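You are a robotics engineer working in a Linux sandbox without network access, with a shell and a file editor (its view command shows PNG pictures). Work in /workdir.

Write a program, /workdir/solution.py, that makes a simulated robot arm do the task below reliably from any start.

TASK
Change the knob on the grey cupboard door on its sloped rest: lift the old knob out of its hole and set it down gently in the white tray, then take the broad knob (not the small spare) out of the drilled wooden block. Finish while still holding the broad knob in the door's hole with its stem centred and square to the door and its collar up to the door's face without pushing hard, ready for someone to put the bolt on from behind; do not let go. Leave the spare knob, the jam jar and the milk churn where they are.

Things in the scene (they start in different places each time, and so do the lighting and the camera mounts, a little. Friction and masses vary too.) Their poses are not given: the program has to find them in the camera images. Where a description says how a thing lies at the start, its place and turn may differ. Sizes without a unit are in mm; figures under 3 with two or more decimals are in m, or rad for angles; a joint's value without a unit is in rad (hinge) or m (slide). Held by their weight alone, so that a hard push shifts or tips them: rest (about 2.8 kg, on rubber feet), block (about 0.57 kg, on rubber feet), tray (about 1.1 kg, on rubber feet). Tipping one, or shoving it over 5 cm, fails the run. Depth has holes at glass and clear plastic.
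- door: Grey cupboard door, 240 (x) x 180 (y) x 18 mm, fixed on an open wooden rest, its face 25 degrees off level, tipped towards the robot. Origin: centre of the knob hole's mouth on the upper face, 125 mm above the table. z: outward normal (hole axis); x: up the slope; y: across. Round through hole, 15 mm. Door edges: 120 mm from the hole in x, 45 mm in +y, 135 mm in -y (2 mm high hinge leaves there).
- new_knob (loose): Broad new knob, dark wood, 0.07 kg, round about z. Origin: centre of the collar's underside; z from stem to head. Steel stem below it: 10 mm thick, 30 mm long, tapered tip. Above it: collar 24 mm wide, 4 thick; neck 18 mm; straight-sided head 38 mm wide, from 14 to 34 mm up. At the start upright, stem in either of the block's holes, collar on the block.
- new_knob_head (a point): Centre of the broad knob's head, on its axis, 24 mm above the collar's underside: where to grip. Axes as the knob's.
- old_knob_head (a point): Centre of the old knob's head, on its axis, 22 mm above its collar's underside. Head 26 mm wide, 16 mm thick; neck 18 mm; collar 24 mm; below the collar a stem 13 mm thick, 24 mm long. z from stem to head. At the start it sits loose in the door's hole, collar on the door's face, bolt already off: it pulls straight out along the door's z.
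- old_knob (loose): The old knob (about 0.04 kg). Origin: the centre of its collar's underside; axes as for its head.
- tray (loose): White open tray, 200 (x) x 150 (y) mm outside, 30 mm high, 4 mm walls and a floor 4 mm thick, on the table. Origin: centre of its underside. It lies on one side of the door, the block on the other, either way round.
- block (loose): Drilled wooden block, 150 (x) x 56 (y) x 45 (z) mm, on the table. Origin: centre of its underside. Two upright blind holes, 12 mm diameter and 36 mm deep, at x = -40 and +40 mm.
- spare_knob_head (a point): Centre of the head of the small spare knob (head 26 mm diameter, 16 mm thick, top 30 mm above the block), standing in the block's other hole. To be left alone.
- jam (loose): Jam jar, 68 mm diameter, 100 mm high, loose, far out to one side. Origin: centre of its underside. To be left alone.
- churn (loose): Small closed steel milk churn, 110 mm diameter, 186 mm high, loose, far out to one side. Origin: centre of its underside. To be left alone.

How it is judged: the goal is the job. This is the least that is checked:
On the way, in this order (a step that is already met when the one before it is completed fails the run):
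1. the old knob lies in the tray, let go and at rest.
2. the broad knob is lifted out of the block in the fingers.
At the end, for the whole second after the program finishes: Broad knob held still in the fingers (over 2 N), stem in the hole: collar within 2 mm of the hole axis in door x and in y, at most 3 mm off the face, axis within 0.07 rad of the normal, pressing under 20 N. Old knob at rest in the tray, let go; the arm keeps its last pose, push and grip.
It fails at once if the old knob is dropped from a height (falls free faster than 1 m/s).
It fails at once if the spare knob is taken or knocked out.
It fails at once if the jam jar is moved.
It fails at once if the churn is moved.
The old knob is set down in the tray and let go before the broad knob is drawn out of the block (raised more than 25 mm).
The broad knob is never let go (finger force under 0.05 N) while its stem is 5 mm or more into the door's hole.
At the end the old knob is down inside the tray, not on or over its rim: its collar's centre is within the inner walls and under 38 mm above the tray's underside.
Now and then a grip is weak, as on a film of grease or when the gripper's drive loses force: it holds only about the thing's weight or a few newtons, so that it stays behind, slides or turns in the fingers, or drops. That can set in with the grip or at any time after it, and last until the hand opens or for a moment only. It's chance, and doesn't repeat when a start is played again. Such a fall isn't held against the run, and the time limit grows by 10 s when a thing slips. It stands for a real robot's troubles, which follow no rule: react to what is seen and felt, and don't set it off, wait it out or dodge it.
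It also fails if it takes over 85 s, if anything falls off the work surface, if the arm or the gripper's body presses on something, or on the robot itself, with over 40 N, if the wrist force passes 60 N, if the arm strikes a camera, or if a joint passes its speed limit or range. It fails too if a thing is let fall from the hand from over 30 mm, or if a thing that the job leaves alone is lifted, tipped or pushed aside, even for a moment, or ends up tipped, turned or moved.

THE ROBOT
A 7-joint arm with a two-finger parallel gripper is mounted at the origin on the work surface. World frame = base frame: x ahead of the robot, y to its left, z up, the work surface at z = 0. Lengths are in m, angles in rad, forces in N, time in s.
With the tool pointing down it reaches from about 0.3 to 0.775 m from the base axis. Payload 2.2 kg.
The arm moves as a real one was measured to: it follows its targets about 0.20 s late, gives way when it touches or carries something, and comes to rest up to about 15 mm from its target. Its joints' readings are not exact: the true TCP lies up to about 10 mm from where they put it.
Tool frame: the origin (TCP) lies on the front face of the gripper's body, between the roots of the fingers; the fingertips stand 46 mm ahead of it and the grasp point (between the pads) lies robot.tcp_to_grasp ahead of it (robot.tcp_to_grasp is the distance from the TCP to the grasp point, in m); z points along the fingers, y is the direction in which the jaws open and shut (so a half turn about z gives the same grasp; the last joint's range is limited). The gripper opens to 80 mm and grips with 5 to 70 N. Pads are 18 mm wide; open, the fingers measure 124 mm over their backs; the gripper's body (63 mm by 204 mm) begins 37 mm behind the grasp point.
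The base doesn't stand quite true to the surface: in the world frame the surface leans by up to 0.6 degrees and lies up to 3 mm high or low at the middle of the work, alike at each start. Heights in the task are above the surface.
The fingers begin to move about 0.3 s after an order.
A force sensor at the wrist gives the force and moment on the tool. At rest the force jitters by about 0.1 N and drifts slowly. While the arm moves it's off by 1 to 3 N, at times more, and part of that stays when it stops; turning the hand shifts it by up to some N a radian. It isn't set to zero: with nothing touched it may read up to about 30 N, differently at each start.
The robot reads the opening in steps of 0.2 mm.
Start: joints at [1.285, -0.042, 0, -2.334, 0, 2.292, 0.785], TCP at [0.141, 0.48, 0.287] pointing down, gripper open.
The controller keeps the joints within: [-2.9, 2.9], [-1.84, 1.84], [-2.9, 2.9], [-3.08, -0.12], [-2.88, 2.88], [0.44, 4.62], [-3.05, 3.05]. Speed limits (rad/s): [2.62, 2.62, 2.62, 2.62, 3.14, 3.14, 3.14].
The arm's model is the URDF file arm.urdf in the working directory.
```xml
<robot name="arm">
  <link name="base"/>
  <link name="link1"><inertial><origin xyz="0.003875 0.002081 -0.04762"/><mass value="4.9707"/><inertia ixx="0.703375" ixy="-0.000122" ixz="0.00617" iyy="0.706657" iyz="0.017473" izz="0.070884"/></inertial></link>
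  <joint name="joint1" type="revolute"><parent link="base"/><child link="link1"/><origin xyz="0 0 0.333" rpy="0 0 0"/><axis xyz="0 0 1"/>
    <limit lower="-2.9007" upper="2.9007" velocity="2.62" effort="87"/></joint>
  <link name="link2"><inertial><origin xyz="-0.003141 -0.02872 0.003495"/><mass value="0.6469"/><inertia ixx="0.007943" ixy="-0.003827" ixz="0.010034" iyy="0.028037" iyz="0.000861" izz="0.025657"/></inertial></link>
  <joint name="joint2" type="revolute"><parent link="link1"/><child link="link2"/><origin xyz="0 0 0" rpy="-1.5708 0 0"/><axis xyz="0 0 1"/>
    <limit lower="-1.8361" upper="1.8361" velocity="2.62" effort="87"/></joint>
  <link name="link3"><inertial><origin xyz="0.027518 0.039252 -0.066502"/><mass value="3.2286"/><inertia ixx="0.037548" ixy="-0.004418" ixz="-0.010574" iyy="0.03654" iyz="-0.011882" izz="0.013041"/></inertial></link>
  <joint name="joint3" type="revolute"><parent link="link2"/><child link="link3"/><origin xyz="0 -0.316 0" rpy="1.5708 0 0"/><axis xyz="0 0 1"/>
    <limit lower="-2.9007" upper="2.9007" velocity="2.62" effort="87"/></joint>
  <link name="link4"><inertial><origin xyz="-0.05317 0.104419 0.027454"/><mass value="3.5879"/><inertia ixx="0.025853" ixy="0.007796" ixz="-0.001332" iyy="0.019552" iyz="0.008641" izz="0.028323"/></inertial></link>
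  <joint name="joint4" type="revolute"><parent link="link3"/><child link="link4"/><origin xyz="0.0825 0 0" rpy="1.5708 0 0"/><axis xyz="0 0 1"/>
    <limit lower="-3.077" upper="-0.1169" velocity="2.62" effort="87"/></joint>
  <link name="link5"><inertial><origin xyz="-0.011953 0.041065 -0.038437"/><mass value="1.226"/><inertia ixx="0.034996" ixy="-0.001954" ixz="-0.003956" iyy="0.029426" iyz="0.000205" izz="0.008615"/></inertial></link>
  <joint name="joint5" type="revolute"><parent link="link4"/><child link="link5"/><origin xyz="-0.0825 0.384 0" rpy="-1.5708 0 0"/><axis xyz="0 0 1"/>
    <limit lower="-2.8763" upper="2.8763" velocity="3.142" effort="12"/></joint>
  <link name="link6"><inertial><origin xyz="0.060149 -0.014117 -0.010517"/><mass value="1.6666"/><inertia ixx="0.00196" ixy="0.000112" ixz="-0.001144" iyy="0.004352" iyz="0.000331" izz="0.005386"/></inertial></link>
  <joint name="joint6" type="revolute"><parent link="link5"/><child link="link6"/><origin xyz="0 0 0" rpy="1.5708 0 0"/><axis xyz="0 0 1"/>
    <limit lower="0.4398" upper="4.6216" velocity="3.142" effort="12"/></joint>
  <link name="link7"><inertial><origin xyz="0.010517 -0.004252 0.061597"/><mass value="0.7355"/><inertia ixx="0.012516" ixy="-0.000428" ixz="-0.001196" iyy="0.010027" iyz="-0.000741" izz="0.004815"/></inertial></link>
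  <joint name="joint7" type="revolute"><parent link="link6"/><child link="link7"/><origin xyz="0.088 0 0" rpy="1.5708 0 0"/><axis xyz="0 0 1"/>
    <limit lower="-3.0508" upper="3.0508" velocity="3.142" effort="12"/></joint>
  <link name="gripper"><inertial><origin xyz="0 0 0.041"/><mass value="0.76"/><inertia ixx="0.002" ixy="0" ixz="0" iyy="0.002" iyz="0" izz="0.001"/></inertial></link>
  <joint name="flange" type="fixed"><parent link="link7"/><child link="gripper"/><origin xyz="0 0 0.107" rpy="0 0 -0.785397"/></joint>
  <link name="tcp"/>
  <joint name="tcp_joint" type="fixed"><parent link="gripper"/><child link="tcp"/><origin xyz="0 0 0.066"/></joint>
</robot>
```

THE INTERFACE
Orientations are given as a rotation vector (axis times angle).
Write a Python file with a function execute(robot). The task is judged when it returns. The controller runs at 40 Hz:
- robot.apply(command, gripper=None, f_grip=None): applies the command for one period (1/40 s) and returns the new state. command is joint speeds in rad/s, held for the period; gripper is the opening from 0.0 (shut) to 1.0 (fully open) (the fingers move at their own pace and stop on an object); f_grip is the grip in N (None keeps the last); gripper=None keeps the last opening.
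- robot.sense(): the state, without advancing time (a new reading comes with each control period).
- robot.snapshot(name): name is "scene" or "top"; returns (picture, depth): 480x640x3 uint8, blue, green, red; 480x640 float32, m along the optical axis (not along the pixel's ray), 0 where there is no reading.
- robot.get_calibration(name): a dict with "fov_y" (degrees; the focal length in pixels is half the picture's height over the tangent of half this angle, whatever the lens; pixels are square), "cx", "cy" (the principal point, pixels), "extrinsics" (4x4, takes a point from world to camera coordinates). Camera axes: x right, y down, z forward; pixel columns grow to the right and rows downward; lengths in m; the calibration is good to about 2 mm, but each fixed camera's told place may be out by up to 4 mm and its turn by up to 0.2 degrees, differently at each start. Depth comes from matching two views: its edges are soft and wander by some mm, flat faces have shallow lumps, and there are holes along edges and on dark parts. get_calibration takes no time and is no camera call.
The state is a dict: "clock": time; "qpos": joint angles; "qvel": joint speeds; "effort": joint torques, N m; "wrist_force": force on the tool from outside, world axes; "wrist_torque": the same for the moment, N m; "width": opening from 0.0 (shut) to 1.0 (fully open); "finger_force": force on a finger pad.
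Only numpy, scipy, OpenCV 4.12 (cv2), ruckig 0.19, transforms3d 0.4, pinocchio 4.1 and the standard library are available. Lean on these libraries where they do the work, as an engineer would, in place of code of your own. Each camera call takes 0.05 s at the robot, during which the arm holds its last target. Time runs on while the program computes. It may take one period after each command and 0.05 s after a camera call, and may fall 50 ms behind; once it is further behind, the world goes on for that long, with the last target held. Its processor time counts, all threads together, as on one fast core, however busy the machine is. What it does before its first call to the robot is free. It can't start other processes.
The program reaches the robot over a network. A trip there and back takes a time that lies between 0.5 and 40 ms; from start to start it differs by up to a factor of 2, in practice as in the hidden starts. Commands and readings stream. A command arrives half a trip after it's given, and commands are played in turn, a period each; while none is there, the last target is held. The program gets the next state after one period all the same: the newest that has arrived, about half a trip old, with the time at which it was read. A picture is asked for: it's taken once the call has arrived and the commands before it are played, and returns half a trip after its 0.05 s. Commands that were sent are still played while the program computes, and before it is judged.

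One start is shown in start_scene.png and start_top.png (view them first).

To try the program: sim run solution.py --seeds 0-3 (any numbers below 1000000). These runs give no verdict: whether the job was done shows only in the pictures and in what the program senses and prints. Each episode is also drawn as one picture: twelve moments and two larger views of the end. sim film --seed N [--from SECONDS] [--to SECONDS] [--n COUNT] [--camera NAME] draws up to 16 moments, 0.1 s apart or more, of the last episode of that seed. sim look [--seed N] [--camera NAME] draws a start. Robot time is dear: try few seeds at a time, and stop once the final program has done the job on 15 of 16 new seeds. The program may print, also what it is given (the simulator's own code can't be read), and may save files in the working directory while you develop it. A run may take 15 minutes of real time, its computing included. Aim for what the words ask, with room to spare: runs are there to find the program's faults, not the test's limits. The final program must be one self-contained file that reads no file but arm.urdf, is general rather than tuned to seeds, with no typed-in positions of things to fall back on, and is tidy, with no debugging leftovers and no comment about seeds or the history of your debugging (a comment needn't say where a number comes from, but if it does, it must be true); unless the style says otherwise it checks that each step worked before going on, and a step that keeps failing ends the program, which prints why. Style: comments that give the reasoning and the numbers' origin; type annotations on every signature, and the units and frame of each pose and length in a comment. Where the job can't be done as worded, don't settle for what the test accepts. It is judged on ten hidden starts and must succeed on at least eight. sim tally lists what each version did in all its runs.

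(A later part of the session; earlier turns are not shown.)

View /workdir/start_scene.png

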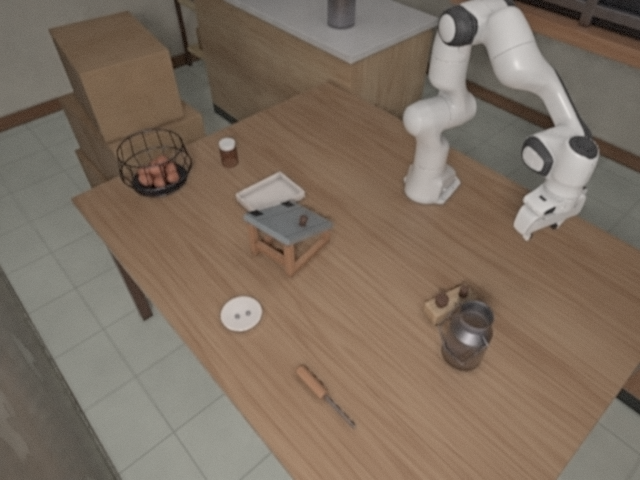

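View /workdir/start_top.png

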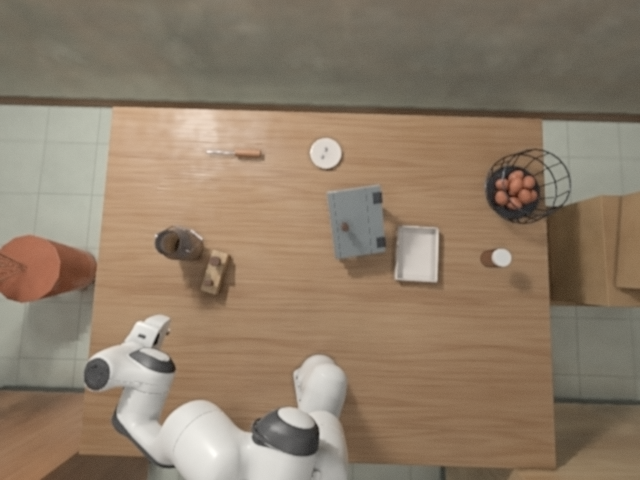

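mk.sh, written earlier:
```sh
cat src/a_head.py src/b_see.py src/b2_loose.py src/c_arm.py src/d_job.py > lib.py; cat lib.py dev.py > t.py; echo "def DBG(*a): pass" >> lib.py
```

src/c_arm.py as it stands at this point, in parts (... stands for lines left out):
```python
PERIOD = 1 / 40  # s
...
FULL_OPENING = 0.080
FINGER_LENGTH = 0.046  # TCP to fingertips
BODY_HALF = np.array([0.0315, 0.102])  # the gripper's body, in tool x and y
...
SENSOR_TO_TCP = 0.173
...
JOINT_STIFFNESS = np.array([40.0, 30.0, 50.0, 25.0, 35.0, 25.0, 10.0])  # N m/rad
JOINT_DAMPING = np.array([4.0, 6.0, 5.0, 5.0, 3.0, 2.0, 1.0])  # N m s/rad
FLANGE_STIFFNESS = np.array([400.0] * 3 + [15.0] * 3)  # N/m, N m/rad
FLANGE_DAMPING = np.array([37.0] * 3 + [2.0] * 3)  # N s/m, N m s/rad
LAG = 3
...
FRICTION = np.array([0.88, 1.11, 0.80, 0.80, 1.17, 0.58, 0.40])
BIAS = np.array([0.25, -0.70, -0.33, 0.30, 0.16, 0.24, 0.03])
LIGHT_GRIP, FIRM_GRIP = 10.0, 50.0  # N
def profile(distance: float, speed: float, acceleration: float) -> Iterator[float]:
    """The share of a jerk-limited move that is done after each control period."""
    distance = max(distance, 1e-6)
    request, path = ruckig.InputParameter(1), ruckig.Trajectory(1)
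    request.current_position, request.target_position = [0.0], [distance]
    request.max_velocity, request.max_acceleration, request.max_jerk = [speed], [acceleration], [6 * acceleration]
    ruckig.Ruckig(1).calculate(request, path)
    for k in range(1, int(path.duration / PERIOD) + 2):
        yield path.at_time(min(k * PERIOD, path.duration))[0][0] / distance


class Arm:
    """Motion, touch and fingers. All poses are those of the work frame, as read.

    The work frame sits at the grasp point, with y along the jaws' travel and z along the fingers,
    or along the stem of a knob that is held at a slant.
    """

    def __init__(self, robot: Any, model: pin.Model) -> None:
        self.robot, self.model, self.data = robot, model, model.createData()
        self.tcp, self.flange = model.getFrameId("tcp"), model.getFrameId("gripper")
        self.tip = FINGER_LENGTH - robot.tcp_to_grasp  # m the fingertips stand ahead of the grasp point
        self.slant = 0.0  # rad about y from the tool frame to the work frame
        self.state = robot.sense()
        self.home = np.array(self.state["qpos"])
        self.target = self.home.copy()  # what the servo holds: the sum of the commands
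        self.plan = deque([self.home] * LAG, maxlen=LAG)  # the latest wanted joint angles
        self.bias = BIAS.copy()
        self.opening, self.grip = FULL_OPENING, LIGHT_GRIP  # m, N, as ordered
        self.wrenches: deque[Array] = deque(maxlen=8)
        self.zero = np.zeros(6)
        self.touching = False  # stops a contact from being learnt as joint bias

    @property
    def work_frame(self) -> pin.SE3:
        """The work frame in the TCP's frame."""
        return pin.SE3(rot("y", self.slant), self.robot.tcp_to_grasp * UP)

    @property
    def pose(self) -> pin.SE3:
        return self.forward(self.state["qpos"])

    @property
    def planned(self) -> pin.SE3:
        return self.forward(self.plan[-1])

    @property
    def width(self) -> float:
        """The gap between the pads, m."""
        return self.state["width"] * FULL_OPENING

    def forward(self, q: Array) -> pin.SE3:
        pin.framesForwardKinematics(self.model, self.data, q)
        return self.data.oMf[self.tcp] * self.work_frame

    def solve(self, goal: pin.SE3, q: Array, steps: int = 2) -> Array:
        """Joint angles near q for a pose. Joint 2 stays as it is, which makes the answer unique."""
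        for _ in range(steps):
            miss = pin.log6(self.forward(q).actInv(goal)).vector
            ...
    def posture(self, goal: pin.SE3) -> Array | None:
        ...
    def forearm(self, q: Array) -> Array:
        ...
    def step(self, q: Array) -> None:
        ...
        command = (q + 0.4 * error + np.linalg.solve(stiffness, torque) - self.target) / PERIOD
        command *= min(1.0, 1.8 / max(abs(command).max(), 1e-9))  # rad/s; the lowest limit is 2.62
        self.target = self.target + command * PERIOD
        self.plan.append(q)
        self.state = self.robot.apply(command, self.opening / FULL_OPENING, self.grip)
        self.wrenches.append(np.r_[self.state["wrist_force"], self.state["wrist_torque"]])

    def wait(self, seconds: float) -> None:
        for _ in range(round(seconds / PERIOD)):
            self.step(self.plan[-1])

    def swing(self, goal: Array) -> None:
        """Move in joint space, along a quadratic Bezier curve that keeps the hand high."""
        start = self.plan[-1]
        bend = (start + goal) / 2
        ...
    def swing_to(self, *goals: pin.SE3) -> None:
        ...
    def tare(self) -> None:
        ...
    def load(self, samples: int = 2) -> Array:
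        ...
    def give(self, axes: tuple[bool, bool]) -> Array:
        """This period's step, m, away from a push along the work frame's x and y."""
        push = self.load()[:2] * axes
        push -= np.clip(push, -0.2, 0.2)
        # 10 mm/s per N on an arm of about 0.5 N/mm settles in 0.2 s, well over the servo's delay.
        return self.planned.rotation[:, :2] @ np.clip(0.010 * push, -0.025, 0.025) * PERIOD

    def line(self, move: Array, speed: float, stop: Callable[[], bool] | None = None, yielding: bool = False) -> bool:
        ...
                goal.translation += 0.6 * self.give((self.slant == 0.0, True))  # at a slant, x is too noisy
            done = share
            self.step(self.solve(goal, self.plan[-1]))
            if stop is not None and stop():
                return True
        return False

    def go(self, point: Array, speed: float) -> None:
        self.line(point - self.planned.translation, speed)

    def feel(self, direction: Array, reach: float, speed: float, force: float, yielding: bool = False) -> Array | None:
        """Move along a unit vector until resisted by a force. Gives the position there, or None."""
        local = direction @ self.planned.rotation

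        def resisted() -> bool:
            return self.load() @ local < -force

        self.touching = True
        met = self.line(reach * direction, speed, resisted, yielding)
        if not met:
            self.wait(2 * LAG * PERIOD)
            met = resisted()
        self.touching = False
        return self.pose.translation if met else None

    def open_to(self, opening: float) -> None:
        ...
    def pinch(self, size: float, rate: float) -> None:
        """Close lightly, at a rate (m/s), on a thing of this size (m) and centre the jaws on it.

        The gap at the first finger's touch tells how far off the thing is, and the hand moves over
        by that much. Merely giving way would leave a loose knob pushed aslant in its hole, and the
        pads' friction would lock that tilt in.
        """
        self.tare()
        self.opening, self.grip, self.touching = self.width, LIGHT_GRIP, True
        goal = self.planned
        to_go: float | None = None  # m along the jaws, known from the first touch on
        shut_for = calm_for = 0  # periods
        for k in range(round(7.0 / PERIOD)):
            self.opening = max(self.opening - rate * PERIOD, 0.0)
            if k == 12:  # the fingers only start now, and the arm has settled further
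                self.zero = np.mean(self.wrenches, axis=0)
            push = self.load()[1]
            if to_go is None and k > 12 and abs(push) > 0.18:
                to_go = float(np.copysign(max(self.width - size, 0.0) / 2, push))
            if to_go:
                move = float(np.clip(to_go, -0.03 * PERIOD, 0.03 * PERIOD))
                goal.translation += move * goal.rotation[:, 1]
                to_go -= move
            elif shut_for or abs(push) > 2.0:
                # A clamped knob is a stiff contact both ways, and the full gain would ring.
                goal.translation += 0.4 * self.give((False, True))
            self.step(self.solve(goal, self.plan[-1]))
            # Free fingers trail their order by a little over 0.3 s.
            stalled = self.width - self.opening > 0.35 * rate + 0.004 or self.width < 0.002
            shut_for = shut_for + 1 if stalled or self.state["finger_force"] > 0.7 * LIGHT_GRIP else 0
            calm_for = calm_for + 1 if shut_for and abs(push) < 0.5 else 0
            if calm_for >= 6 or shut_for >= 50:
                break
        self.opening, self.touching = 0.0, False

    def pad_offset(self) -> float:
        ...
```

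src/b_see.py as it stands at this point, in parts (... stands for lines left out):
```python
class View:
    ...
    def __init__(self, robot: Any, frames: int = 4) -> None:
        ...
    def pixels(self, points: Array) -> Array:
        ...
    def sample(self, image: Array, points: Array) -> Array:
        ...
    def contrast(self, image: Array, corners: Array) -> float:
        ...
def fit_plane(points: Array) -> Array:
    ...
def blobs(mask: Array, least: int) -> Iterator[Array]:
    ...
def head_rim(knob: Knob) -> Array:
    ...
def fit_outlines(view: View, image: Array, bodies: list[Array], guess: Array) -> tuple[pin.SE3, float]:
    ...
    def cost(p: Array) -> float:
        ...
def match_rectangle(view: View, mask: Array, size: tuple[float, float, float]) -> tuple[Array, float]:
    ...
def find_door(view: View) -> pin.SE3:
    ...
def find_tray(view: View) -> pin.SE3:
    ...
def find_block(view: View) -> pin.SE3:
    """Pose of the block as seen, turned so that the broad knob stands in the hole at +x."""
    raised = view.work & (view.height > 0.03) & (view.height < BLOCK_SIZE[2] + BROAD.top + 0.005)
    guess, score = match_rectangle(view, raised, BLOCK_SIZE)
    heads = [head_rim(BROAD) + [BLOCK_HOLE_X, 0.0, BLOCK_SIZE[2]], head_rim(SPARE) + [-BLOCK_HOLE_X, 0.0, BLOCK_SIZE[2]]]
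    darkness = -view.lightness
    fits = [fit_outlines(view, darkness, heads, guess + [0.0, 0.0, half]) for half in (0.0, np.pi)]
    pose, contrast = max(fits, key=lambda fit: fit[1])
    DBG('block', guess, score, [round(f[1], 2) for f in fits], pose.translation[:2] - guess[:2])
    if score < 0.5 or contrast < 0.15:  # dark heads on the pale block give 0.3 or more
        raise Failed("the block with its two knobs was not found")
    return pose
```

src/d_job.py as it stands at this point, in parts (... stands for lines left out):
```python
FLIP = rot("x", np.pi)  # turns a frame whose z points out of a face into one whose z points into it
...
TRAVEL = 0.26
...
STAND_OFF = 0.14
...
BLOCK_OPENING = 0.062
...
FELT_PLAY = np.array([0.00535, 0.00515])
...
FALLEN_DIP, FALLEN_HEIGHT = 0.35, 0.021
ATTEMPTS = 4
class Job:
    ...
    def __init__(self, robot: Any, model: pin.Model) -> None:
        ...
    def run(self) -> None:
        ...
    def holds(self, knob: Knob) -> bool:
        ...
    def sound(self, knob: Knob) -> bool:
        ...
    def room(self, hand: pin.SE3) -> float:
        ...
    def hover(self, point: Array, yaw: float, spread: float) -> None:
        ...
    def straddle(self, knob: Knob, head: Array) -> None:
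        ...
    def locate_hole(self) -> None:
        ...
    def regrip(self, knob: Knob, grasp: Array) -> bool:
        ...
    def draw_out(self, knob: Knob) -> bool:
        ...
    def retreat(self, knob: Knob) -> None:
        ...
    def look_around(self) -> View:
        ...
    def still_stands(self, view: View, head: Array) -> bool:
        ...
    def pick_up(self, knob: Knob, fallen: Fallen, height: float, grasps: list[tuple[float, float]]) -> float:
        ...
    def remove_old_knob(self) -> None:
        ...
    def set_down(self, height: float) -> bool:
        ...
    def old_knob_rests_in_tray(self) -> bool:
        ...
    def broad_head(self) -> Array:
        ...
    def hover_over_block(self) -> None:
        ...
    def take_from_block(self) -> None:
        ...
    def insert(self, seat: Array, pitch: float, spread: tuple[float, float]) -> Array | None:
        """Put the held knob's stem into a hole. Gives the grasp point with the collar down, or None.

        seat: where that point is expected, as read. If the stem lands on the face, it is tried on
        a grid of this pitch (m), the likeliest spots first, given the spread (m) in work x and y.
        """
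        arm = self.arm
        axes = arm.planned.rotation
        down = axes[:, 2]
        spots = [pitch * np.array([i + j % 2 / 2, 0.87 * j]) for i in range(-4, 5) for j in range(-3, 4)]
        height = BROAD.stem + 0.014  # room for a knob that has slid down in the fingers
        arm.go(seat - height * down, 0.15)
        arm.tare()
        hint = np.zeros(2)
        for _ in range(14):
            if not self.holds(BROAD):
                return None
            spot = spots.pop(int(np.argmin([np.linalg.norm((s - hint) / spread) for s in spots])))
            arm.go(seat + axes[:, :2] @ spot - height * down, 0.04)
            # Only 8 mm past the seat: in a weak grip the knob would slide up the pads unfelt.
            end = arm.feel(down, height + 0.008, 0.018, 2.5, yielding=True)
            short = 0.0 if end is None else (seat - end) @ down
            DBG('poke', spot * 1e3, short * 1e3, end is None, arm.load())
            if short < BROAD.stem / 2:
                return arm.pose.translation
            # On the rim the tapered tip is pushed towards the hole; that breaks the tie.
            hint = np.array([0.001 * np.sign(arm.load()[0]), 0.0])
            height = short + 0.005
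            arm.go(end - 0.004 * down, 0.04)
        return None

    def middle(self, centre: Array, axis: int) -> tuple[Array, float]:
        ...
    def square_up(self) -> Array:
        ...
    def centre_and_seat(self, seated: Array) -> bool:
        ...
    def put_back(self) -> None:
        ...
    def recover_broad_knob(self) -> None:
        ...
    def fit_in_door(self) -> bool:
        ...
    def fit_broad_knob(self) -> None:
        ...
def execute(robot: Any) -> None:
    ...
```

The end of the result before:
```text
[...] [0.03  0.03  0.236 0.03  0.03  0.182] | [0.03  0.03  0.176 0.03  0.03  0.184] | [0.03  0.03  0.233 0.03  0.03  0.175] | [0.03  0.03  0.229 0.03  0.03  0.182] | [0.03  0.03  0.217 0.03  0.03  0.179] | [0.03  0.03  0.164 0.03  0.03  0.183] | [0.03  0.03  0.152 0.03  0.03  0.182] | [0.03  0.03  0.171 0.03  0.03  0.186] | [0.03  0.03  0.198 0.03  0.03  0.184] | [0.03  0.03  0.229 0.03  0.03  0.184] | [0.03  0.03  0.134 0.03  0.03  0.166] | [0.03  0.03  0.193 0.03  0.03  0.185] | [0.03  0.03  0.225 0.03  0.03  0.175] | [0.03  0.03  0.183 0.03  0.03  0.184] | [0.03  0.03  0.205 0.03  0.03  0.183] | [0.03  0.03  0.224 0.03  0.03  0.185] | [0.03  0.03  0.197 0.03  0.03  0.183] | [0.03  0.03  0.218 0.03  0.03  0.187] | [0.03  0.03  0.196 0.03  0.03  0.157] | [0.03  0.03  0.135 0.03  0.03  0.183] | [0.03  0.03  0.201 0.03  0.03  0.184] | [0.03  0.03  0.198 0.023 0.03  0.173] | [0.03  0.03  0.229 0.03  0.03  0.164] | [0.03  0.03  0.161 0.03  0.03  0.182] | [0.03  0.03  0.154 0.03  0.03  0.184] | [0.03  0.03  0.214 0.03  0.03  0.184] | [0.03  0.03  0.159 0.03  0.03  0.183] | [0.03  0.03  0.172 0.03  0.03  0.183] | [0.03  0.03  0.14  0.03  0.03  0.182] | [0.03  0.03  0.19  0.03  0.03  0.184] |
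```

```bash
cd /workdir; cat > fin.sh <<'E'
cat src/a_head.py src/b_see.py src/b2_loose.py src/c_arm.py src/d_job.py | grep -v '^ *DBG(' > solution.py
E
sh fin.sh; python -c "import solution"; wc -l solution.py; awk 'length>120{print FILENAME":"NR": "length}' solution.py; sed -n '/- the job$/,$p' solution.py
```

```text
1067 solution.py
solution.py:216: 121
solution.py:750: 124
# ---------------------------------------------------------------------------- the job

FLIP = rot("x", np.pi)  # turns a frame whose z points out of a face into one whose z points into it
# Height of the grasp point in transit, m: a held knob reaches 54 mm lower, the churn is 186 mm high.
TRAVEL = 0.26
# Distance of the grasp point from the door's face in transit, m; about as high as TRAVEL.
STAND_OFF = 0.14
# Gap at the block, m: 12 mm clear of the broad head, with the finger's back 14 mm clear of the spare.
BLOCK_OPENING = 0.062
# Travel from wall to wall, m, in work x and y, of a square stem: the 5 mm of a 10 mm stem in a 15 mm
# hole, plus what the pads were measured to give.
FELT_PLAY = np.array([0.00535, 0.00515])
# A fallen broad knob rests on its head's rim and its stem's tip, which are 16 mm apart in radius and
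# 44 mm along the axis. So the stem dips by this angle, rad, with the head's centre this high, m.
FALLEN_DIP, FALLEN_HEIGHT = 0.35, 0.021
ATTEMPTS = 4


class Job:
    """The steps of the task and what has been learnt on the way."""

    def __init__(self, robot: Any, model: pin.Model) -> None:
        self.robot = robot
        self.first = View(robot)
        self.door, self.tray, self.block = find_door(self.first), find_tray(self.first), find_block(self.first)
        self.normal = self.door.rotation[:, 2]
        # Whatever stands on the table, as seen. Under 15 mm is noise; over 0.22 m is the arm itself.
        standing = self.first.work & (self.first.height > 0.015) & (self.first.height < 0.22)
        self.obstacles = np.c_[self.first.points[standing][:, :2], self.first.height[standing]]
        self.arm = Arm(robot, model)
        self.offset = np.zeros(3)  # m, from a point as seen to the same point as read
        self.mouth = pin.SE3.Identity()  # the hole's mouth as read, with the hand's axes there
        self.in_block = pin.SE3.Identity()  # the work frame as read when gripping the broad knob
        self.put_away: list[Array] = []  # where the old knob was seen in the tray
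        self.aside = 0.0  # m along the work frame's x from the grasp point to the broad knob's axis

    def run(self) -> None:
        self.locate_hole()
        self.remove_old_knob()
        self.fit_broad_knob()

    def holds(self, knob: Knob) -> bool:
        """Whether the fingers are shut on the knob's head (or the old knob's 24 mm collar)."""
        return abs(self.arm.width - knob.width) < 0.004 and self.arm.opening == 0.0

    def sound(self, knob: Knob) -> bool:
        """Whether the knob is held with the ordered force. A good grip reads within 2 % of it."""
        return self.holds(knob) and self.arm.state["finger_force"] > 0.9 * self.arm.grip

    def room(self, hand: pin.SE3) -> float:
        """Gap, m, between the gripper's body at a tool pose (as seen) and anything it must pass."""
        points = self.obstacles
        # The knobs on the block pass between the fingers.
        on_block = np.linalg.norm(points[:, :2] - self.block.translation[:2], axis=1) < 0.07
        points = points[~(on_block & (points[:, 2] < 0.09) & (hand.translation[2] > BLOCK_SIZE[2]))]
        local = (points - hand.translation) @ hand.rotation
        # The body's front, plus 20 mm for the depth's error and for feeling on down to a face.
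        beside = local[local[:, 2] < 0.02 - self.robot.tcp_to_grasp]
        return float(np.linalg.norm(np.maximum(abs(beside[:, :2]) - BODY_HALF, 0.0), axis=1).min(initial=1.0))

    def hover(self, point: Array, yaw: float, spread: float) -> None:
        """Swing to above a point (as seen), fingers down, with room to come straight down on it.

        The jaws lie along the yaw, or up to the spread (rad) off it if the door or churn is near.
        """
        turns = sorted(np.linspace(-spread, spread, 9), key=abs)
        hands = [rot("z", yaw + turn + np.pi / 2) @ FLIP for turn in turns]
        gaps = [min(self.room(pin.SE3(hand, point)), 0.03) for hand in hands]
        if max(gaps) < 0.008:
            raise Failed(f"there is no room for the hand at {np.round(point, 3)}")
        above = np.r_[(point + self.offset)[:2], TRAVEL]
        self.arm.swing_to(*(pin.SE3(rot("z", half) @ hands[int(np.argmax(gaps))], above) for half in (0.0, np.pi)))

    def straddle(self, knob: Knob, head: Array) -> None:
        """Bring the open fingers around a standing knob whose head is near a point (as read).

        The fingertips feel for the face under the collar, which gives the head's height exactly.
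        """
        arm = self.arm
        down = arm.planned.rotation[:, 2]
        # If a finger lands on the head, the hand is off along the jaws: try to either side.
        for aside in (0.0, 0.012, -0.012):
            arm.go(head + aside * arm.planned.rotation[:, 1] - 0.026 * down, 0.2)
            arm.tare()
            face = arm.feel(down, 0.06, 0.022, 3.5)
            if face is None:
                raise Failed(f"nothing was felt under the {knob.name}")
            if (face - head) @ down > -0.005:
                arm.go(face - (knob.centre - arm.tip) * down, 0.05)
                return
            arm.line(-0.012 * down, 0.05)
        raise Failed(f"the fingers could not get around the {knob.name}")

    def locate_hole(self) -> None:
        """Pinch the old knob along the slope, then across it, which centres the hand on the hole.

        Along comes first because errors in height turn into errors along the slope.
        """
        arm = self.arm
        above = self.door.translation + STAND_OFF * self.normal
        arm.swing_to(*(pin.SE3(self.door.rotation @ rot("z", turn) @ FLIP, above) for turn in (np.pi / 2, -np.pi / 2)))
        along_slope = arm.planned.rotation
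        # The first approach is made with all of the camera's and the arm's error, so it starts high.
        self.straddle(OLD, self.door.translation + (OLD.centre + 0.002) * self.normal)
        arm.pinch(OLD.width, 0.03)
        if arm.width < OLD.width / 2:  # it may be caught by the pads' edges, so less than full width will do
            raise Failed("the old knob is not where the camera put it")
        arm.open_to(0.062)
        turned = arm.plan[-1].copy()
        turned[6] -= np.copysign(np.pi / 2, turned[6])
        arm.swing(turned)
        arm.pinch(OLD.width, 0.025)
        if not self.holds(OLD):
            raise Failed("the fingers did not close on the old knob's head")
        # With the jaws along the slope, the new knob's weight will rest on a pad and cannot turn it.
        self.mouth = pin.SE3(along_slope, arm.pose.translation - OLD.centre * self.normal)
        self.offset = self.mouth.translation - self.door.translation

    def regrip(self, knob: Knob, grasp: Array) -> bool:
        """Let go of a knob that is in its hole, go to its grasp point (as read) and pinch afresh."""
        arm = self.arm
        down = arm.planned.rotation[:, 2]
        if self.holds(knob):
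            arm.feel(down, max((grasp - arm.planned.translation) @ down, 0.0), 0.03, 3.5, yielding=True)
        arm.open_to(knob.width + 0.018)
        arm.tare()
        way = grasp - arm.planned.translation
        if arm.line(way, 0.04, lambda: arm.load()[2] < -5.0):
            return False
        arm.pinch(knob.width, 0.018)
        return self.holds(knob)

    def draw_out(self, knob: Knob) -> bool:
        """Pull a pinched knob straight out of its hole. False if it is no longer to be had there."""
        arm = self.arm
        grasp, out = arm.pose.translation, -arm.planned.rotation[:, 2]
        for _ in range(ATTEMPTS):
            arm.grip = FIRM_GRIP
            arm.wait(0.3)
            if self.sound(knob) and not arm.line((knob.stem - 0.006) * out, 0.04, lambda: not self.sound(knob), True):
                arm.line(0.014 * out, 0.04, yielding=True)
                if self.holds(knob):
                    return True
            print(f"The grip on the {knob.name} gave way; taking hold again.")
            if not self.regrip(knob, grasp):
                return False
        raise Failed(f"the {knob.name} would not come out of its hole")

    def retreat(self, knob: Knob) -> None:
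        """Back off along the fingers to transit height."""
        arm = self.arm
        if not self.holds(knob):
            arm.open_to(BLOCK_OPENING)
        out = -arm.planned.rotation[:, 2]
        arm.line(out * max(TRAVEL - 0.008 - arm.planned.translation[2], 0.0) / out[2], 0.2)

    def look_around(self) -> View:
        """Take the arm back to where it started, out of the camera's way, and look."""
        self.arm.slant, self.arm.opening = 0.0, FULL_OPENING
        self.arm.swing(self.arm.home)
        self.arm.wait(0.2)
        return View(self.robot)

    def still_stands(self, view: View, head: Array) -> bool:
        """Whether a knob stands where there was one at first (a point on its head, as seen)."""
        return bool(view.sample(height_gain(self.first, view), head[None])[0] > -0.012)

    def pick_up(self, knob: Knob, fallen: Fallen, height: float, grasps: list[tuple[float, float]]) -> float:
        """Pinch a fallen knob at a height (m) over its foot and lift it.

        grasps: (heading, tilt) pairs in rad, best first. The jaws close across the heading, and the
        fingers point along it by the tilt from straight down. Gives the tilt that had room.
        """
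        arm = self.arm
        point, opening = fallen.foot + height * UP, knob.width + 0.024
        for heading, tilt in grasps:
            hand = pin.SE3(rot("z", heading) @ rot("y", -tilt) @ FLIP, point)
            along = hand.rotation[:, 2]
            low = arm.posture(pin.SE3(hand.rotation, point + self.offset))
            start = point + self.offset - along * (TRAVEL - point[2]) / np.cos(tilt)
            above = [pin.SE3(hand.rotation @ rot("z", half), start) for half in (0.0, np.pi)]
            if low is None or all(arm.posture(pose) is None for pose in above):
                continue
            # Half the pads' width by the open fingers' tips; the forearm is about 65 mm in radius.
            fingers = np.maximum(abs(((self.obstacles - point) @ hand.rotation)[:, :2]) - [0.009, opening / 2 + 0.012], 0.0)
            over = self.obstacles[:, 2] > fallen.foot[2] + 0.012
            gaps = (self.room(hand), np.linalg.norm(fingers[over], axis=1).min() + 0.008,
                    spatial.distance.cdist(arm.forearm(low), self.obstacles).min() - 0.065)
            if min(gaps) > 0.01:
                break
        else:
            raise Failed(f"there is no room to pick up the fallen {knob.name}")
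        arm.opening = opening
        arm.swing_to(*above)
        arm.go(point + self.offset - 0.02 * along, 0.2)
        arm.tare()
        arm.feel(along, 0.02, 0.03, 4.0)
        surface = arm.feel(-UP, 0.03, 0.02, 3.5)
        if surface is not None:
            lowest_corner = arm.tip * np.cos(tilt) + 0.009 * np.sin(tilt)  # of a fingertip, below the grasp point
            arm.go(surface + (height - lowest_corner) * UP, 0.04)
        for _ in range(2):
            arm.pinch(knob.width, 0.03)
            arm.grip = FIRM_GRIP
            arm.wait(0.3)
            if self.sound(knob):
                break
            arm.open_to(opening)
        arm.line(0.02 * UP, 0.08)
        self.retreat(knob)
        return tilt

    # -- the old knob

    def remove_old_knob(self) -> None:
        """From the pinch at the door, get the old knob to rest in the tray. Ends above the block."""
        self.draw_out(OLD)
        self.retreat(OLD)
        height = OLD.stem + OLD.centre
        for _ in range(ATTEMPTS):
            if self.holds(OLD) and self.set_down(height):
                self.hover_over_block()
                if self.old_knob_rests_in_tray():
                    return
            print("The old knob has been lost; looking for it.")
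            view = self.look_around()
            if self.old_knob_rests_in_tray():
                self.hover_over_block()
                return
            fallen = find_fallen(self.first, view, OLD, [])
            if fallen is not None:
                height = OLD.width / 2
                turns = (0.0, 0.3, -0.3, 0.6, -0.6)
                self.pick_up(OLD, fallen, height, [((fallen.heading or 0.0) + turn, 0.0) for turn in turns])
            elif self.still_stands(view, self.door.act(OLD.top * UP)):
                self.locate_hole()
                self.draw_out(OLD)
                self.retreat(OLD)
            else:
                raise Failed("the old knob was dropped and is nowhere to be seen")
        raise Failed("the old knob could not be put in the tray")

    def set_down(self, height: float) -> bool:
        """Lower the old knob until it bears on the tray's floor, and only then let go.

        height: m from its lowest point to the grasp point. False if it was lost on the way.
        """
        arm = self.arm
        standing = self.tray.translation + (TRAY_WALL + height) * UP
        self.hover(standing, yaw_of(self.tray), 0.7)
        if not self.holds(OLD):
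            return False
        # 24 mm allows for a knob that has slid down to the fingertips.
        arm.go(standing + self.offset + 0.024 * UP, 0.2)
        arm.tare()
        # If the knob has slid the other way, it is the fingertips that will touch.
        floor = arm.feel(-UP, 0.024 + height + 0.005, 0.016, 2.5)
        if floor is None:
            raise Failed("the tray's floor was not felt")
        arm.touching, arm.grip = True, LIGHT_GRIP
        arm.go(floor, 0.02)
        # The first millimetres slowly, so as not to flick the knob over.
        for gap in arm.width + np.linspace(0.0, 0.006, 12):
            arm.opening = gap
            arm.wait(PERIOD)
        self.retreat(OLD)
        return True

    def old_knob_rests_in_tray(self) -> bool:
        """Whether two looks in a row show the old knob at one place in the tray."""
        before = None
        for _ in range(20):
            now = dark_spot_in_tray(View(self.robot, 1), self.tray)
            if now is None:
                return False
            if before is not None and np.linalg.norm(now - before) < 0.001:
                self.put_away = [self.tray.act(np.r_[now, 0.0])]
                return True
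            before = now
            self.arm.wait(0.25)
        raise Failed("the old knob does not come to rest in the tray")

    # -- the broad knob

    @property
    def broad_head(self) -> Array:
        """Centre of the broad knob's head in the block, as seen."""
        return self.block.act(np.array([BLOCK_HOLE_X, 0.0, BLOCK_SIZE[2] + BROAD.centre]))

    def hover_over_block(self) -> None:
        self.arm.opening = BLOCK_OPENING
        # Jaws along the block: the fingertips land on its top, and the pinch pushes the way it
        # is hard to tip (across, under 3 N would do it).
        self.hover(self.broad_head, yaw_of(self.block), 0.7)

    def take_from_block(self) -> None:
        """From above the block, grip the broad knob and lift it out."""
        arm = self.arm
        self.straddle(BROAD, self.broad_head + self.offset)
        for _ in range(ATTEMPTS):
            arm.pinch(BROAD.width, 0.018)
            if abs(arm.width - SPARE.width) < 0.002:
                arm.open_to(BLOCK_OPENING)
                raise Failed("the knob taken for the broad one is the small spare")
            if not self.holds(BROAD):
                raise Failed("the fingers did not close on the broad knob's head")
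            self.aside = arm.pad_offset()
            if abs(self.aside) < 0.0065:  # the pads reach 9 mm to either side
                break
            arm.open_to(0.054)
            arm.line(self.aside * arm.planned.rotation[:, 0], 0.02)
        else:
            raise Failed("the broad knob could not be centred on the pads")
        self.in_block = pin.SE3(arm.planned.rotation, arm.pose.translation)
        self.draw_out(BROAD)
        self.retreat(BROAD)

    def insert(self, seat: Array, pitch: float, spread: tuple[float, float]) -> Array | None:
        """Put the held knob's stem into a hole. Gives the grasp point with the collar down, or None.

        seat: where that point is expected, as read. If the stem lands on the face, it is tried on
        a grid of this pitch (m), the likeliest spots first, given the spread (m) in work x and y.
        """
        arm = self.arm
        axes = arm.planned.rotation
        down = axes[:, 2]
        spots = [pitch * np.array([i + j % 2 / 2, 0.87 * j]) for i in range(-4, 5) for j in range(-3, 4)]
        height = BROAD.stem + 0.014  # room for a knob that has slid down in the fingers
        arm.go(seat - height * down, 0.15)
        arm.tare()
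        hint = np.zeros(2)
        for _ in range(14):
            if not self.holds(BROAD):
                return None
            spot = spots.pop(int(np.argmin([np.linalg.norm((s - hint) / spread) for s in spots])))
            arm.go(seat + axes[:, :2] @ spot - height * down, 0.04)
            # Only 8 mm past the seat: in a weak grip the knob would slide up the pads unfelt.
            end = arm.feel(down, height + 0.008, 0.018, 2.5, yielding=True)
            short = 0.0 if end is None else (seat - end) @ down
            if short < BROAD.stem / 2:
                return arm.pose.translation
            # On the rim the tapered tip is pushed towards the hole; that breaks the tie.
            hint = np.array([0.001 * np.sign(arm.load()[0]), 0.0])
            height = short + 0.005
            arm.go(end - 0.004 * down, 0.04)
        return None

    def middle(self, centre: Array, axis: int) -> tuple[Array, float]:
        """Touch the hole's walls either way along a work axis and stop midway between them.

        Gives that point (as read) and the play, m, which is infinite if a wall was not found.
        """
        arm = self.arm
        way = arm.planned.rotation[:, axis]
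        walls = []
        for sign in (1.0, -1.0):
            wall = arm.feel(sign * way, 0.014 + 0.012 * len(walls), 0.007, 0.7)
            if wall is None:
                arm.go(centre, 0.02)
                return centre, np.inf
            walls.append(wall)
        centre = centre + way * ((np.mean(walls, axis=0) - centre) @ way)
        arm.go(centre, 0.012)
        return centre, float((walls[0] - walls[1]) @ way)

    def square_up(self) -> Array:
        """Press the collar flat under a light grip, so that a knob that has turned turns back.

        Gives the grasp point (as read) with the collar on the face.
        """
        arm = self.arm
        down = arm.planned.rotation[:, 2]
        arm.grip = 7.0
        arm.wait(0.2)
        arm.touching = True
        # The hand has to follow the head sideways as the knob comes upright.
        arm.line(0.008 * down, 0.006, lambda: arm.load()[2] < -12.0, yielding=True)
        goal = arm.planned
        for _ in range(24):
            goal.translation += arm.give((True, True))
            arm.step(arm.solve(goal, arm.plan[-1]))
        arm.grip = FIRM_GRIP
        arm.wait(0.1)
        return arm.pose.translation

    def centre_and_seat(self, seated: Array) -> bool:
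        """From the collar's first touch (grasp point, as read), centre the stem and seat it lightly."""
        arm = self.arm
        down = arm.planned.rotation[:, 2]
        for _ in range(3):
            centre = seated - 0.002 * down  # collar off the face, so that only the stem touches
            arm.go(centre, 0.02)
            # The first pass in x brings the one in y onto a diameter, and that one the last.
            plays = np.zeros(2)
            for axis in (0, 1, 0):
                centre, plays[axis] = self.middle(centre, axis)
                if not np.isfinite(plays[axis]) or not self.holds(BROAD):
                    return False
            # A tilt costs the door's thickness in play per rad. Extra play is a knob turning in a weak grip.
            tilt = np.linalg.norm(np.maximum(FELT_PLAY - plays, 0.0)) / -DOOR_Z[0]
            turning = np.any(plays > FELT_PLAY + 0.001)
            if tilt < 0.045 and not turning:
                break
            print("The broad knob is not square in the fingers; pressing it flat.")
            seated = self.square_up()
            if turning:
                centre = seated - 0.001 * down
                break
        else:
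            return False
        for _ in range(3):
            arm.go(centre, 0.01)
            arm.wait(0.2)
            arm.feel(down, 0.007, 0.005, 2.0)
            arm.touching = True
            arm.wait(0.5)
            drift = np.linalg.norm(((arm.pose.translation - centre) @ arm.planned.rotation)[:2])
            press = -arm.load(8)[2]
            if not self.holds(BROAD) or arm.state["finger_force"] < 2.2:
                return False
            if drift < 0.001 and 0.6 < press < 10.0:
                print(f"Done: stem {drift * 1e3:.1f} mm from the hole's felt centre, tilt about {tilt:.2f} rad, "
                      f"collar pressing {press:.1f} N, grip {arm.state['finger_force']:.0f} N.")
                return True
        return False

    def put_back(self) -> None:
        """Return the broad knob to its hole in the block, the one safe place to let go of it."""
        arm = self.arm
        if arm.slant != 0.0:
            raise Failed("the broad knob, picked up after its fall, could not be fitted")
        arm.swing_to(pin.SE3(self.in_block.rotation, np.r_[self.in_block.translation[:2], TRAVEL]))
        if self.insert(self.in_block.translation, 0.003, (0.004, 0.001)) is None and self.holds(BROAD):
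            raise Failed("the broad knob would not go back into the block")

    def recover_broad_knob(self) -> None:
        """Find the broad knob after it has left the fingers, and take it up again."""
        arm = self.arm
        print("The broad knob has been lost; looking for it.")
        view = self.look_around()
        fallen = find_fallen(self.first, view, BROAD, self.put_away)
        if self.still_stands(view, self.broad_head):
            self.hover_over_block()
            self.take_from_block()
        elif self.still_stands(view, self.door.act(OLD.top * UP)):
            arm.swing_to(pin.SE3(self.mouth.rotation, self.mouth.translation + STAND_OFF * self.normal))
            self.straddle(BROAD, self.mouth.translation + BROAD.centre * self.normal)
            arm.pinch(BROAD.width, 0.018)
            self.aside = 0.0
            self.draw_out(BROAD)
            self.retreat(BROAD)
        elif fallen is None:
            raise Failed("the broad knob was dropped and is nowhere to be seen")
        elif fallen.heading is None:
            raise Failed("the broad knob was dropped and stands on its head, so it cannot be gripped for fitting")
        else:
            # Gripped from straight above, its stem could only enter the hole with the hand lying
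            # on the door. Pointing the fingers part of the way along the stem splits the angle.
            grasps = [(fallen.heading, tilt) for tilt in (0.5, 0.35, 0.65, 0.2)]
            off_stem = np.pi / 2 - FALLEN_DIP - self.pick_up(BROAD, fallen, FALLEN_HEIGHT, grasps)
            towards_stem = arm.planned.rotation[:2, 0] @ [np.cos(fallen.heading), np.sin(fallen.heading)]
            arm.slant, self.aside = float(np.copysign(off_stem, towards_stem)), 0.0

    def fit_in_door(self) -> bool:
        """Carry the broad knob to the door and fit it. If that fails, end clear of the door."""
        arm = self.arm
        seat = self.mouth.act(np.array([-self.aside, 0.0, -BROAD.centre]))
        above = seat + (STAND_OFF - BROAD.centre) * self.normal
        # With the hand turned as it was at the old knob, the joints' errors are the same and cancel.
        halves = (0.0,) if arm.slant == 0.0 else (0.0, np.pi)
        arm.swing_to(*(pin.SE3(self.mouth.rotation @ rot("z", half), above) for half in halves))
        if not self.sound(BROAD):
            return False
        seated = self.insert(seat, 0.004, (0.003, 0.0015))
        if seated is not None and self.centre_and_seat(seated):
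            return True
        self.retreat(BROAD)
        return False

    def fit_broad_knob(self) -> None:
        """From above the block, get the broad knob seated in the door and keep hold of it."""
        self.take_from_block()
        for _ in range(ATTEMPTS):
            if self.sound(BROAD) and self.fit_in_door():
                return
            if self.holds(BROAD):
                print("The broad knob is not held well enough; taking it back to the block.")
                self.put_back()
            if self.holds(BROAD):
                self.arm.open_to(BLOCK_OPENING)
                self.take_from_block()
            else:
                self.recover_broad_knob()
        raise Failed("the broad knob could not be fitted")


def execute(robot: Any) -> None:
    model = pin.buildModelFromUrdf("arm.urdf")
    try:
        Job(robot, model).run()
    except Failed as reason:
        print(f"Stopped: {reason}.")
```

```bash
cd /workdir; python - <<'E'
def sub(f,*pairs):
    s=open(f).read()
    for a,b in pairs:
        assert a in s,a
        s=s.replace(a,b)
    open(f,'w').write(s)
sub('src/d_job.py',
('''        # The first approach is made with all of the camera's and the arm's error, so it starts high.
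        self.straddle(OLD, self.door.translation + (OLD.centre + 0.002) * self.normal)''','''        self.straddle(OLD, self.door.translation + OLD.centre * self.normal)'''),
('''            arm.go(head + aside * arm.planned.rotation[:, 1] - 0.026 * down, 0.2)''','''            # 28 mm short puts the fingertips 9 mm or more above the top of either head.
            arm.go(head + aside * arm.planned.rotation[:, 1] - 0.028 * down, 0.2)'''),
('''        height = BROAD.stem + 0.014  #''','''        spots.sort(key=lambda spot: np.linalg.norm(spot / spread))
        height = BROAD.stem + 0.014  #'''),
('''        hint = np.zeros(2)
        for _ in range(14):''','''        for spot in spots[:14]:  # at about 1.3 s each, there is no time for more'''),
('''            spot = spots.pop(int(np.argmin([np.linalg.norm((s - hint) / spread) for s in spots])))
''',''),
('''            # On the rim the tapered tip is pushed towards the hole; that breaks the tie.
            hint = np.array([0.001 * np.sign(arm.load()[0]), 0.0])
''',''),
('''            # Half the pads' width by the open fingers' tips; the forearm is about 65 mm in radius.
            fingers = np.maximum(abs(((self.obstacles - point) @ hand.rotation)[:, :2]) - [0.009, opening / 2 + 0.012], 0.0)
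            over = self.obstacles[:, 2] > fallen.foot[2] + 0.012
            gaps = (self.room(hand), np.linalg.norm(fingers[over], axis=1).min() + 0.008,
''','''            # The open fingertips are taken as a box. They come down by touch, so they may pass
            # closer than the body or the forearm, which is taken as 65 mm in radius.
            near = (self.obstacles[self.obstacles[:, 2] > fallen.foot[2] + 0.012] - point) @ hand.rotation
            fingers = np.maximum(abs(near[:, :2]) - [0.009, opening / 2 + 0.012], 0.0)
            gaps = (self.room(hand), np.linalg.norm(fingers, axis=1).min() + 0.008,
'''),
('''            if self.sound(knob) and not arm.line((knob.stem - 0.006) * out, 0.04, lambda: not self.sound(knob), True):
                arm.line(0.014 * out, 0.04, yielding=True)
''','''            # While the stem's last 6 mm are in the hole, a failing grip can safely be renewed.
            if self.sound(knob) and not arm.line((knob.stem - 0.006) * out, 0.04,
                                                 stop=lambda: not self.sound(knob), yielding=True):
                arm.line(0.014 * out, 0.04, yielding=True)
'''),
('''            if tilt < 0.045 and not turning:
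''','''            if tilt < 0.045 and not turning:  # 0.07 rad is allowed
'''),
('''            if turning:
                centre = seated - 0.001 * down
''','''            if turning:  # feeling for the walls again would only turn it again
                centre, tilt = seated - 0.001 * down, np.nan
'''),
('''            if not self.holds(BROAD) or arm''','''            # Allowed: a grip over 2 N, 2 mm off centre, 20 N of push. Any steady push shows the collar is down.
            if not self.holds(BROAD) or arm'''),
('''    def hover_over_block(self) -> None:
''','''    def hover_over_block(self) -> None:
        """Swing to above the broad knob with the fingers open."""
'''),
('''def execute(robot: Any) -> None:
''','''def execute(robot: Any) -> None:
    """Do the job, or print why it cannot be done."""
'''),
('''    def run(self) -> None:
''','''    def run(self) -> None:
        """The whole job. Each step checks its own result and raises Failed if it cannot be had."""
'''))
sub('src/c_arm.py',
('''    def pose(self) -> pin.SE3:
''','''    def pose(self) -> pin.SE3:
        """Where the work frame is."""
'''),
('''    def planned(self) -> pin.SE3:
''','''    def planned(self) -> pin.SE3:
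        """Where the work frame was last sent."""
'''),
('''    def forward(self, q: Array) -> pin.SE3:
''','''    def forward(self, q: Array) -> pin.SE3:
        """The work frame's pose at joint angles in rad."""
'''),
('''    def wait(self, seconds: float) -> None:
''','''    def wait(self, seconds: float) -> None:
        """Hold the planned pose."""
'''),
('''    def go(self, point: Array, speed: float) -> None:
''','''    def go(self, point: Array, speed: float) -> None:
        """Move straight to a point (m) at a speed (m/s)."""
'''),
('''"""Move along a unit vector until resisted by a force. Gives the position there, or None."""''','''"""Move along a unit vector, up to a reach (m), until a force (N) resists. Gives that point or None."""'''),
('''        # 10 mm/s per N on an arm of about 0.5 N/mm settles in 0.2 s, well over the servo's delay.''','''        # 10 mm/s per N on an arm of about 0.5 N/mm settles in 0.2 s, over twice the servo's delay.'''),
('''            # Free fingers trail''','''            # Free fingers trail'''))
sub('src/b_see.py',('''    heads = [head_rim(BROAD) + [BLOCK_HOLE_X, 0.0, BLOCK_SIZE[2]], head_rim(SPARE) + [-BLOCK_HOLE_X, 0.0, BLOCK_SIZE[2]]]''','''    heads = [head_rim(knob) + [side * BLOCK_HOLE_X, 0.0, BLOCK_SIZE[2]] for knob, side in ((BROAD, 1), (SPARE, -1))]'''),
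("give 0.3 or more","give 0.25 to 0.5"))
sub('src/d_job.py',("DBG('poke', spot * 1e3, short","DBG('poke', spot * 1e3, short"))
E
sh mk.sh; sh fin.sh; grep -c DBG solution.py; awk 'length>120' solution.py; sim run solution.py --seeds 2001-2004;  sim run solution.py --seeds 2005-2008
```

```text
0
seed 2001: ran (58.93 s, 0.32 s of it while the program computed)
  peaks (forces smoothed over 0.04 s; joint_speed as a share of its limit): {'wrist_N': 10.59, 'joint_speed': 0.55}
  printed:
    Done: stem 0.1 mm from the hole's felt centre, tilt about 0.03 rad, collar pressing 2.4 N, grip 50 N.
seed 2002: stopped at 85.00 s: out of time (85.0 s, 0.38 s of it while the program computed)
  peaks (forces smoothed over 0.04 s; joint_speed as a share of its limit): {'wrist_N': 13.24, 'joint_speed': 0.55}
  printed:
    The old knob has been lost; looking for it.
    The old knob has been lost; looking for it.
    The old knob has been lost; looking for it.
    The old knob has been lost; looking for it.
seed 2003: ran (59.73 s, 0.38 s of it while the program computed)
  peaks (forces smoothed over 0.04 s; joint_speed as a share of its limit): {'wrist_N': 14.0, 'joint_speed': 0.55}
  printed:
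    The grip on the broad knob gave way; taking hold again.
    Done: stem 0.1 mm from the hole's felt centre, tilt about 0.02 rad, collar pressing 1.8 N, grip 50 N.
seed 2004: ran (59.2 s, 0.34 s of it while the program computed)
  peaks (forces smoothed over 0.04 s; joint_speed as a share of its limit): {'wrist_N': 8.88, 'joint_speed': 0.55}
  printed:
    Done: stem 0.4 mm from the hole's felt centre, tilt about 0.03 rad, collar pressing 2.3 N, grip 50 N.
seed 2001 drawn, picture: /workdir/pics/film_66_2001.png
seed 2002 drawn, picture: /workdir/pics/film_66_2002.png
seed 2003 drawn, picture: /workdir/pics/film_66_2003.png
seed 2004 drawn, picture: /workdir/pics/film_66_2004.png
4 run
seed 2005: ran (59.14 s, 0.31 s of it while the program computed)
  peaks (forces smoothed over 0.04 s; joint_speed as a share of its limit): {'wrist_N': 11.27, 'joint_speed': 0.55}
  printed:
    The grip on the broad knob gave way; taking hold again.
    Done: stem 0.1 mm from the hole's felt centre, tilt about 0.01 rad, collar pressing 1.3 N, grip 50 N.
seed 2006: ran (56.97 s, 0.36 s of it while the program computed)
  peaks (forces smoothed over 0.04 s; joint_speed as a share of its limit): {'wrist_N': 12.8, 'joint_speed': 0.55}
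  printed:
    Done: stem 0.3 mm from the hole's felt centre, tilt about 0.03 rad, collar pressing 2.6 N, grip 50 N.
seed 2007: ran (55.63 s, 0.48 s of it while the program computed)
  peaks (forces smoothed over 0.04 s; joint_speed as a share of its limit): {'wrist_N': 15.4, 'joint_speed': 0.55}
  printed:
    Done: stem 0.0 mm from the hole's felt centre, tilt about 0.01 rad, collar pressing 1.5 N, grip 50 N.
seed 2008: ran (59.48 s, 0.38 s of it while the program computed)
  peaks (forces smoothed over 0.04 s; joint_speed as a share of its limit): {'wrist_N': 11.92, 'joint_speed': 0.55}
  printed:
    Done: stem 0.2 mm from the hole's felt centre, tilt about 0.03 rad, collar pressing 2.7 N, grip 50 N.
seed 2005 drawn, picture: /workdir/pics/film_70_2005.png
seed 2006 drawn, picture: /workdir/pics/film_70_2006.png
seed 2007 drawn, picture: /workdir/pics/film_70_2007.png
seed 2008 drawn, picture: /workdir/pics/film_70_2008.png
4 run
```

View /workdir/pics/film_66_2002.png

View /workdir/pics/film_70_2008.png

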